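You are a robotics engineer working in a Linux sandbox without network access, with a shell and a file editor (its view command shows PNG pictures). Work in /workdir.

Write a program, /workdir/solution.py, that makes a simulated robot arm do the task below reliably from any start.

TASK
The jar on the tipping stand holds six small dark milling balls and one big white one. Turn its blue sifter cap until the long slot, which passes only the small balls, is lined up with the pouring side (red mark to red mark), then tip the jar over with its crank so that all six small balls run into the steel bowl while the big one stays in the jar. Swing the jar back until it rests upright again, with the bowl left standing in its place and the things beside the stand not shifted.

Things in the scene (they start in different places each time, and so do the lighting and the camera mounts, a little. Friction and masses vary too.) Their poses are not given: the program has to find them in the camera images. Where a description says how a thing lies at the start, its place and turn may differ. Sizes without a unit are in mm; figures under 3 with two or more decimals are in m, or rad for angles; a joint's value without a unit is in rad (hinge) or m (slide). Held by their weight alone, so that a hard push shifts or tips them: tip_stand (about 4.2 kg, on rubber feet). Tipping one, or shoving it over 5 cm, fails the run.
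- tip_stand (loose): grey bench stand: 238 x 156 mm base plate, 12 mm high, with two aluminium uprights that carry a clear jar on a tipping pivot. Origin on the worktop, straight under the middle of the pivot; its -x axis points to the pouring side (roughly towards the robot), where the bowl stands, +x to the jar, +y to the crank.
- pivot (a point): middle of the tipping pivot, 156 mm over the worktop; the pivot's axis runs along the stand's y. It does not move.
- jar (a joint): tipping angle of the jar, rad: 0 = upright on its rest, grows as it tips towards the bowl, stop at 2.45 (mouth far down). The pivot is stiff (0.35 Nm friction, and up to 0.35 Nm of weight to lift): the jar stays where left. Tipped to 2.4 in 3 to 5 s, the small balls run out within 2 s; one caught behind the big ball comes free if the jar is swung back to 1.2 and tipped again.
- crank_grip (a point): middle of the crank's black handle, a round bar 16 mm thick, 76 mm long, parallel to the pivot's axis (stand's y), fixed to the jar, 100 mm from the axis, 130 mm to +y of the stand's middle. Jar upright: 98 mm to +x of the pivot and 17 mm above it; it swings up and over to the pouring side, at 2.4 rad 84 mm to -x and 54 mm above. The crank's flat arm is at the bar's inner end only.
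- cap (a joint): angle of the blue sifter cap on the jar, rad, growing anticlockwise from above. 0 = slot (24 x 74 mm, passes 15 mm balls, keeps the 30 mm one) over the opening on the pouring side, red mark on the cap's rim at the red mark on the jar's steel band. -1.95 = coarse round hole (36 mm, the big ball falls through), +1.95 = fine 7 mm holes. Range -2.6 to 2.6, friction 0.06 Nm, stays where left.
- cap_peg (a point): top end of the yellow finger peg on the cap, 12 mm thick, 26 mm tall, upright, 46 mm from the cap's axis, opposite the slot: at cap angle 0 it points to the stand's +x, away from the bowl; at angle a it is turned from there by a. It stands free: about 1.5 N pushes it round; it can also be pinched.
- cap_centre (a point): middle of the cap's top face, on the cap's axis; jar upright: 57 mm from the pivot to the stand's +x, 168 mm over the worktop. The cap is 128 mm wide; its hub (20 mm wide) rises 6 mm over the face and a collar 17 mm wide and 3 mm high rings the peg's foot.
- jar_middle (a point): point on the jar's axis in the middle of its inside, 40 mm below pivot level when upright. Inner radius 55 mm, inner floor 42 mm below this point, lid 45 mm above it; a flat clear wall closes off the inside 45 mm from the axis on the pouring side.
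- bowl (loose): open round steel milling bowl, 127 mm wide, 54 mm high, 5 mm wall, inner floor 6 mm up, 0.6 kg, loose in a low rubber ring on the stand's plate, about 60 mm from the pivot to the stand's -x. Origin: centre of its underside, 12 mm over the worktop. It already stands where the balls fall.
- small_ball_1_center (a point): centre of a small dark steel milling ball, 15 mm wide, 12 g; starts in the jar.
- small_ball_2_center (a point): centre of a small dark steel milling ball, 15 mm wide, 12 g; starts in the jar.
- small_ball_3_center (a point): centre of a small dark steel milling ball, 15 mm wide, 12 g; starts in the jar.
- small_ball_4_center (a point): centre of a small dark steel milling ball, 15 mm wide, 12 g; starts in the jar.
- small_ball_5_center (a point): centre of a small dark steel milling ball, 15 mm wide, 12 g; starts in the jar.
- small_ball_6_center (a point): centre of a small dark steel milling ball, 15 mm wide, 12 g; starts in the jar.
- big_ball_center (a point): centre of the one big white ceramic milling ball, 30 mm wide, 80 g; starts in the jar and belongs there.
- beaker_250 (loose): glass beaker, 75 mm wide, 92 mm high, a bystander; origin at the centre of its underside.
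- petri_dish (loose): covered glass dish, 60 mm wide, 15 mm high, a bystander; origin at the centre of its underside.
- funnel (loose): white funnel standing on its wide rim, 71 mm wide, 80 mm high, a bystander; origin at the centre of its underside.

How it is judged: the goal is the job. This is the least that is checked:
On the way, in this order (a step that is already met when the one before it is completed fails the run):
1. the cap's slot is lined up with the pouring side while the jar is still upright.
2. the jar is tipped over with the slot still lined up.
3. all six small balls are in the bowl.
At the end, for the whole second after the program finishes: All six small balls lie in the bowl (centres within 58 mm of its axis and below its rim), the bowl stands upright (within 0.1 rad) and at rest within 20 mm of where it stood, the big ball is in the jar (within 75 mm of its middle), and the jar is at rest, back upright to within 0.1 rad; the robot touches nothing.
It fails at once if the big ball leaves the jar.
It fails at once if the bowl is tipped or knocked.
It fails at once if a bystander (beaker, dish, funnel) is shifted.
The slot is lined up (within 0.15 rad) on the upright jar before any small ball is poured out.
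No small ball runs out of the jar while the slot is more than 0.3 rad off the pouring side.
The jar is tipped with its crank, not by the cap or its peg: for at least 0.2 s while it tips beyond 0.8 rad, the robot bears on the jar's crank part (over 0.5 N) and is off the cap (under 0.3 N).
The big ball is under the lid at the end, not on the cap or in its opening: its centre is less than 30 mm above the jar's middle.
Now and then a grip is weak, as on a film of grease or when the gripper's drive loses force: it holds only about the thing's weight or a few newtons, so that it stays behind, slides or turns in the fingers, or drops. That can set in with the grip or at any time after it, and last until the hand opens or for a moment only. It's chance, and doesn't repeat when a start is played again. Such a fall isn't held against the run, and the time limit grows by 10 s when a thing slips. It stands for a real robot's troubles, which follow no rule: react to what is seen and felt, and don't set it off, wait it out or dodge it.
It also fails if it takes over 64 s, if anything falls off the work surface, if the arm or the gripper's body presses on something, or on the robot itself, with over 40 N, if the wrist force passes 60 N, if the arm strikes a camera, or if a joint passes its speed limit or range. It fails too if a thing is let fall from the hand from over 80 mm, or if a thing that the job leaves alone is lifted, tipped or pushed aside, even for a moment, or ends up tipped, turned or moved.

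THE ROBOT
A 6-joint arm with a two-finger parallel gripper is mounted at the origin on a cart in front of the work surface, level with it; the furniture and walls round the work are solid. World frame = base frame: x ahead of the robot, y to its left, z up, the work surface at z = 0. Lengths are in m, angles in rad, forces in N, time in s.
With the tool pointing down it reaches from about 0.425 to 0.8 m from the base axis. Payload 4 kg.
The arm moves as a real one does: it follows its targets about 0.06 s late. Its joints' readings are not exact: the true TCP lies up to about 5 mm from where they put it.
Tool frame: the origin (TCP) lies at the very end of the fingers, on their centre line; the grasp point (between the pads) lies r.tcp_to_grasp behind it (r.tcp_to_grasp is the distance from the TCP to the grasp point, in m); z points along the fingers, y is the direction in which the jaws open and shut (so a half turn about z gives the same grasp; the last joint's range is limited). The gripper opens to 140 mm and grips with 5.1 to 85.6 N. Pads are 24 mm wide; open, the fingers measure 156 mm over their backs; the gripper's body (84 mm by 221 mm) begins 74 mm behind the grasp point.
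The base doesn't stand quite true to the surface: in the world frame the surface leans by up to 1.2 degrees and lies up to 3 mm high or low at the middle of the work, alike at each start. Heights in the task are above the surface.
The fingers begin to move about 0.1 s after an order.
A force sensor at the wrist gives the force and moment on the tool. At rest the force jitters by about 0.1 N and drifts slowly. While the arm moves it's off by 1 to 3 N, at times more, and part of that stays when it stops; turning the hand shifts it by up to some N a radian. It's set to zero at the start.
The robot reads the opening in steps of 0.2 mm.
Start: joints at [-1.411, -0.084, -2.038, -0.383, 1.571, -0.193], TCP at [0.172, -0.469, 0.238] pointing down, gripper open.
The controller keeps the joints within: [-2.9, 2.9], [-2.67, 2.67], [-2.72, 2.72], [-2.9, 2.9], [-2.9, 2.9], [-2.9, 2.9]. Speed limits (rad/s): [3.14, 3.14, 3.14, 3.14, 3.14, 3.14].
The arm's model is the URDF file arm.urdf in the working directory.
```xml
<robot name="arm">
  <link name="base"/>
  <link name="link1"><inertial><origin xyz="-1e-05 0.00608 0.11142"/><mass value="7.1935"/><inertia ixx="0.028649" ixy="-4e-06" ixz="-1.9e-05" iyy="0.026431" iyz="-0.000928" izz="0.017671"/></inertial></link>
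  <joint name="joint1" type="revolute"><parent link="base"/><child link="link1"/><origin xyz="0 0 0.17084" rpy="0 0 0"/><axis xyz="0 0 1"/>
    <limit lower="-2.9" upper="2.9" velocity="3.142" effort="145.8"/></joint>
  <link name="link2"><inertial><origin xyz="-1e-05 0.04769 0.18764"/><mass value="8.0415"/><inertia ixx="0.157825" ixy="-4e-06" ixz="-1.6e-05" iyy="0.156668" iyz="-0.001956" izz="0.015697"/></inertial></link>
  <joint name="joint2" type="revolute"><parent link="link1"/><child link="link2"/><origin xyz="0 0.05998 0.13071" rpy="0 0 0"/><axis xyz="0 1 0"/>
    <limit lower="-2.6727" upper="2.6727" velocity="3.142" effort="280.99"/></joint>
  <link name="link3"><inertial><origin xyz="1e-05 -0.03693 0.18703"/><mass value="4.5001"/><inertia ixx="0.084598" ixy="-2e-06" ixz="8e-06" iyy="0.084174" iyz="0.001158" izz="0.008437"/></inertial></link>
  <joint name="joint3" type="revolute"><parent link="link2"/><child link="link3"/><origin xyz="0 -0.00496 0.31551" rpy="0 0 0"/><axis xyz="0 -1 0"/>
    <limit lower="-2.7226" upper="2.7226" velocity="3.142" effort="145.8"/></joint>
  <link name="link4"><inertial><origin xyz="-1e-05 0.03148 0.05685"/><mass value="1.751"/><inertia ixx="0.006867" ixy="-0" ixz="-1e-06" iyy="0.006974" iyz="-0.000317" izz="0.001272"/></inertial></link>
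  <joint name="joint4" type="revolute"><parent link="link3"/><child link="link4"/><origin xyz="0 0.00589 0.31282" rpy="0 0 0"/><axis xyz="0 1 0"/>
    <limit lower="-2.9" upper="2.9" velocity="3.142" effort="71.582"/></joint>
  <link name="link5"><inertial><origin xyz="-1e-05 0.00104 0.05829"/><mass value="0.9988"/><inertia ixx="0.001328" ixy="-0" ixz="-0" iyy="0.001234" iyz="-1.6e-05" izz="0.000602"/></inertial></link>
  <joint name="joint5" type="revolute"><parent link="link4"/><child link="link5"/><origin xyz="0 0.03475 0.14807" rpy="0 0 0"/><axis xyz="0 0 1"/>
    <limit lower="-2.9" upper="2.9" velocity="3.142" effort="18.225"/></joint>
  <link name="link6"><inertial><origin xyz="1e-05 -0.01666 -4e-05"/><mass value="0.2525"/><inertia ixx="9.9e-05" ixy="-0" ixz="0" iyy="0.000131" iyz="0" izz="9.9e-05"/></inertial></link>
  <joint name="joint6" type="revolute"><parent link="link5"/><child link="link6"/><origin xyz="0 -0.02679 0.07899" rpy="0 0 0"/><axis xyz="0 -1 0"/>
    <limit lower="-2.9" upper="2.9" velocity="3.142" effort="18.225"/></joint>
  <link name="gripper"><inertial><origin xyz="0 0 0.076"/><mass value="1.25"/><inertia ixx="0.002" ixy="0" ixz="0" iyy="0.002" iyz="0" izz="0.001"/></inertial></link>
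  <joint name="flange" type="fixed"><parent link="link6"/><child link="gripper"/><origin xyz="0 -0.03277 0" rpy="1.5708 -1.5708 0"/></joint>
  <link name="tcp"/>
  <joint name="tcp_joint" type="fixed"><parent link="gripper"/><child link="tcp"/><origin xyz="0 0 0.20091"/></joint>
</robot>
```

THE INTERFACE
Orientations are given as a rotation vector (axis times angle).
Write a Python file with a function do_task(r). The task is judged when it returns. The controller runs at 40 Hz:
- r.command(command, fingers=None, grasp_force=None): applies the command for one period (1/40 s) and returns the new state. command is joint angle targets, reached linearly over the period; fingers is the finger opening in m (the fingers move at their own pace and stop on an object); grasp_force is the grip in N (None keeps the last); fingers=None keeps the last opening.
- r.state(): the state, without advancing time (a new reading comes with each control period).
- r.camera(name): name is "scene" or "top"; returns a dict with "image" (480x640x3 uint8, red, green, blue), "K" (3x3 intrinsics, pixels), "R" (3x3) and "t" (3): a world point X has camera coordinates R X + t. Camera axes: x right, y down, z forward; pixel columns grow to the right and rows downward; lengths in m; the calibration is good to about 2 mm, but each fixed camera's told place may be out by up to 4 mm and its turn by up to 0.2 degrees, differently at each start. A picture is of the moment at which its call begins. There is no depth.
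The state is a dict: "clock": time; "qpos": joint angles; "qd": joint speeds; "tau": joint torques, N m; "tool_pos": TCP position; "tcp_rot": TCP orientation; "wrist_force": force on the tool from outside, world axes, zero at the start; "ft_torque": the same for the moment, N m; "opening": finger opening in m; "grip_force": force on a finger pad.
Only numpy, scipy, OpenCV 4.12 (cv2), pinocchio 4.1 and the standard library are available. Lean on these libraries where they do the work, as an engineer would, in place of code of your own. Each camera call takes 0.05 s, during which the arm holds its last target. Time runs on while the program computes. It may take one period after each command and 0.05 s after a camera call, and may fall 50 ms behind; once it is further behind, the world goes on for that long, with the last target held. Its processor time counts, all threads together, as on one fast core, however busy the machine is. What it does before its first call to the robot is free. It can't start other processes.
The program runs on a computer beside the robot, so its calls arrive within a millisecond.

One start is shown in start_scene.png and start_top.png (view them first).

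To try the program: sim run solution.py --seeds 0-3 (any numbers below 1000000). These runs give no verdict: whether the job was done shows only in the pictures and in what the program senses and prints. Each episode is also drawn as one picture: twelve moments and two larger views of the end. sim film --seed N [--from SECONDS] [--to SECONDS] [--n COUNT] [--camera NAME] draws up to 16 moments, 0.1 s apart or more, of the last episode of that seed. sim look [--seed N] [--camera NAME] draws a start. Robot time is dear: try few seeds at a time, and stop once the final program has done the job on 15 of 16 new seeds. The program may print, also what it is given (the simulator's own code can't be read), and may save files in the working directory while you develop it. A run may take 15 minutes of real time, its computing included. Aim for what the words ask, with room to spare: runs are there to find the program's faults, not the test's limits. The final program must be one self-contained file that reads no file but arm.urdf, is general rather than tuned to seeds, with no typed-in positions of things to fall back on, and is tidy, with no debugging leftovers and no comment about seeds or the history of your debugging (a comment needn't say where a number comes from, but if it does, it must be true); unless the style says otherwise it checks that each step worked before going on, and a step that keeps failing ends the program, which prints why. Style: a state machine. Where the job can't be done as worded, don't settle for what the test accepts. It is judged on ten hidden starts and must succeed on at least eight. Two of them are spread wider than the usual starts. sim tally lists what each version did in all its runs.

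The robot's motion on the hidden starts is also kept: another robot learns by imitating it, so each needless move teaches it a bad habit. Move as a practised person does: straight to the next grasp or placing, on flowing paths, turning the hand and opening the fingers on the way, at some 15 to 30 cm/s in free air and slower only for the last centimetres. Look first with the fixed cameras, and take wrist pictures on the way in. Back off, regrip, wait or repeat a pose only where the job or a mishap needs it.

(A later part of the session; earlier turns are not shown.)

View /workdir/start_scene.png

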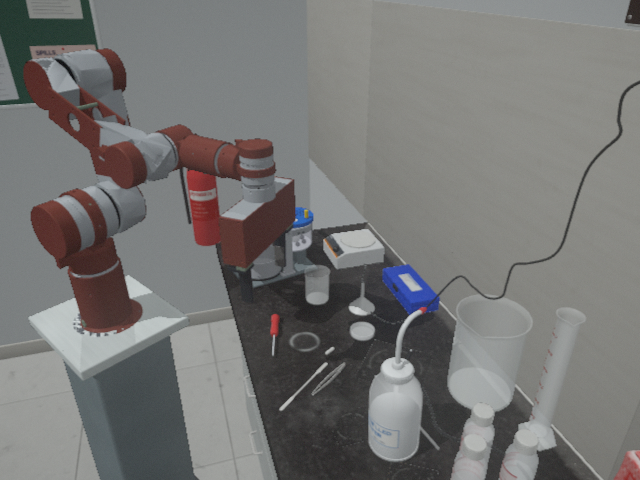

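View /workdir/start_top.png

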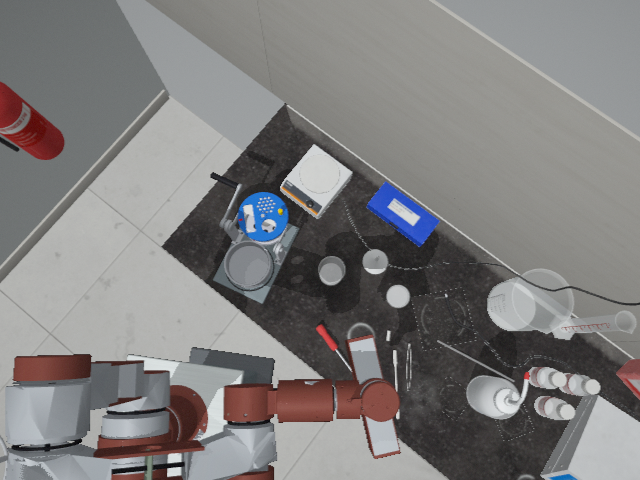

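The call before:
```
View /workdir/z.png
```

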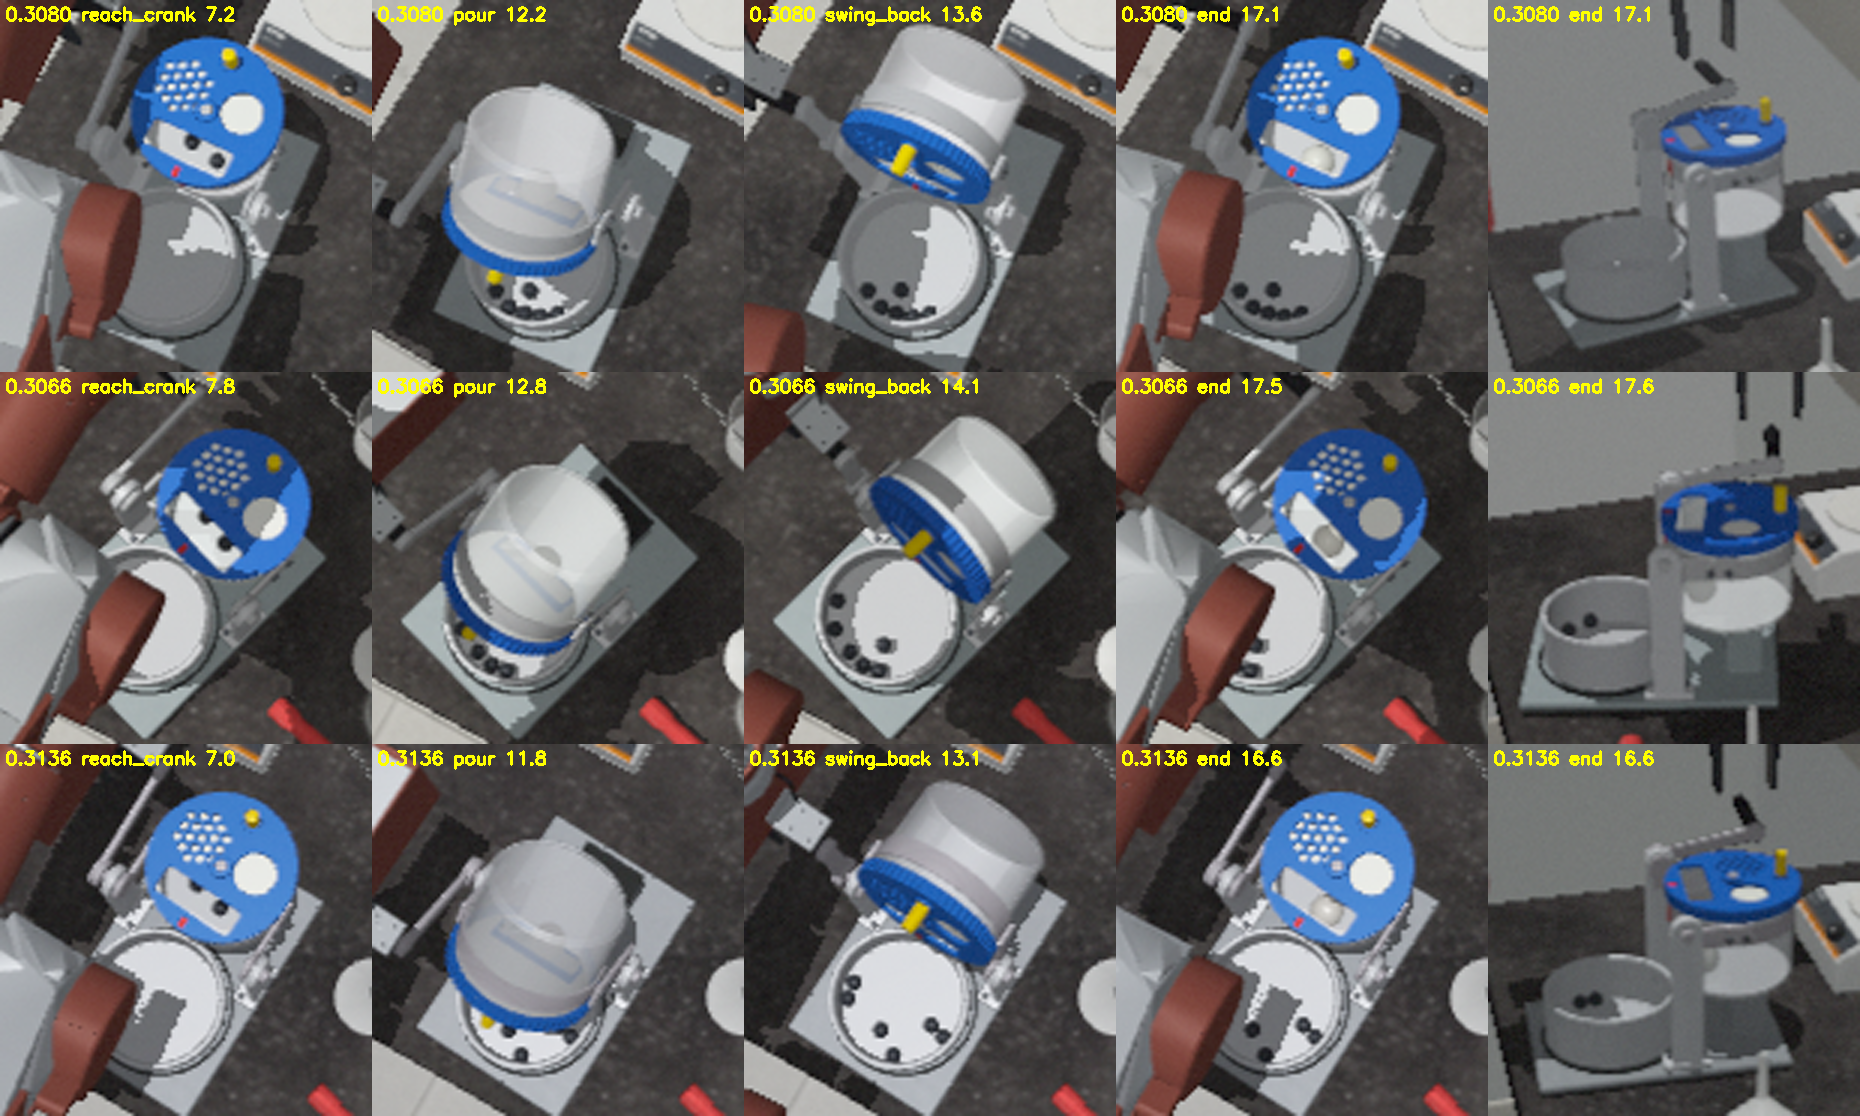

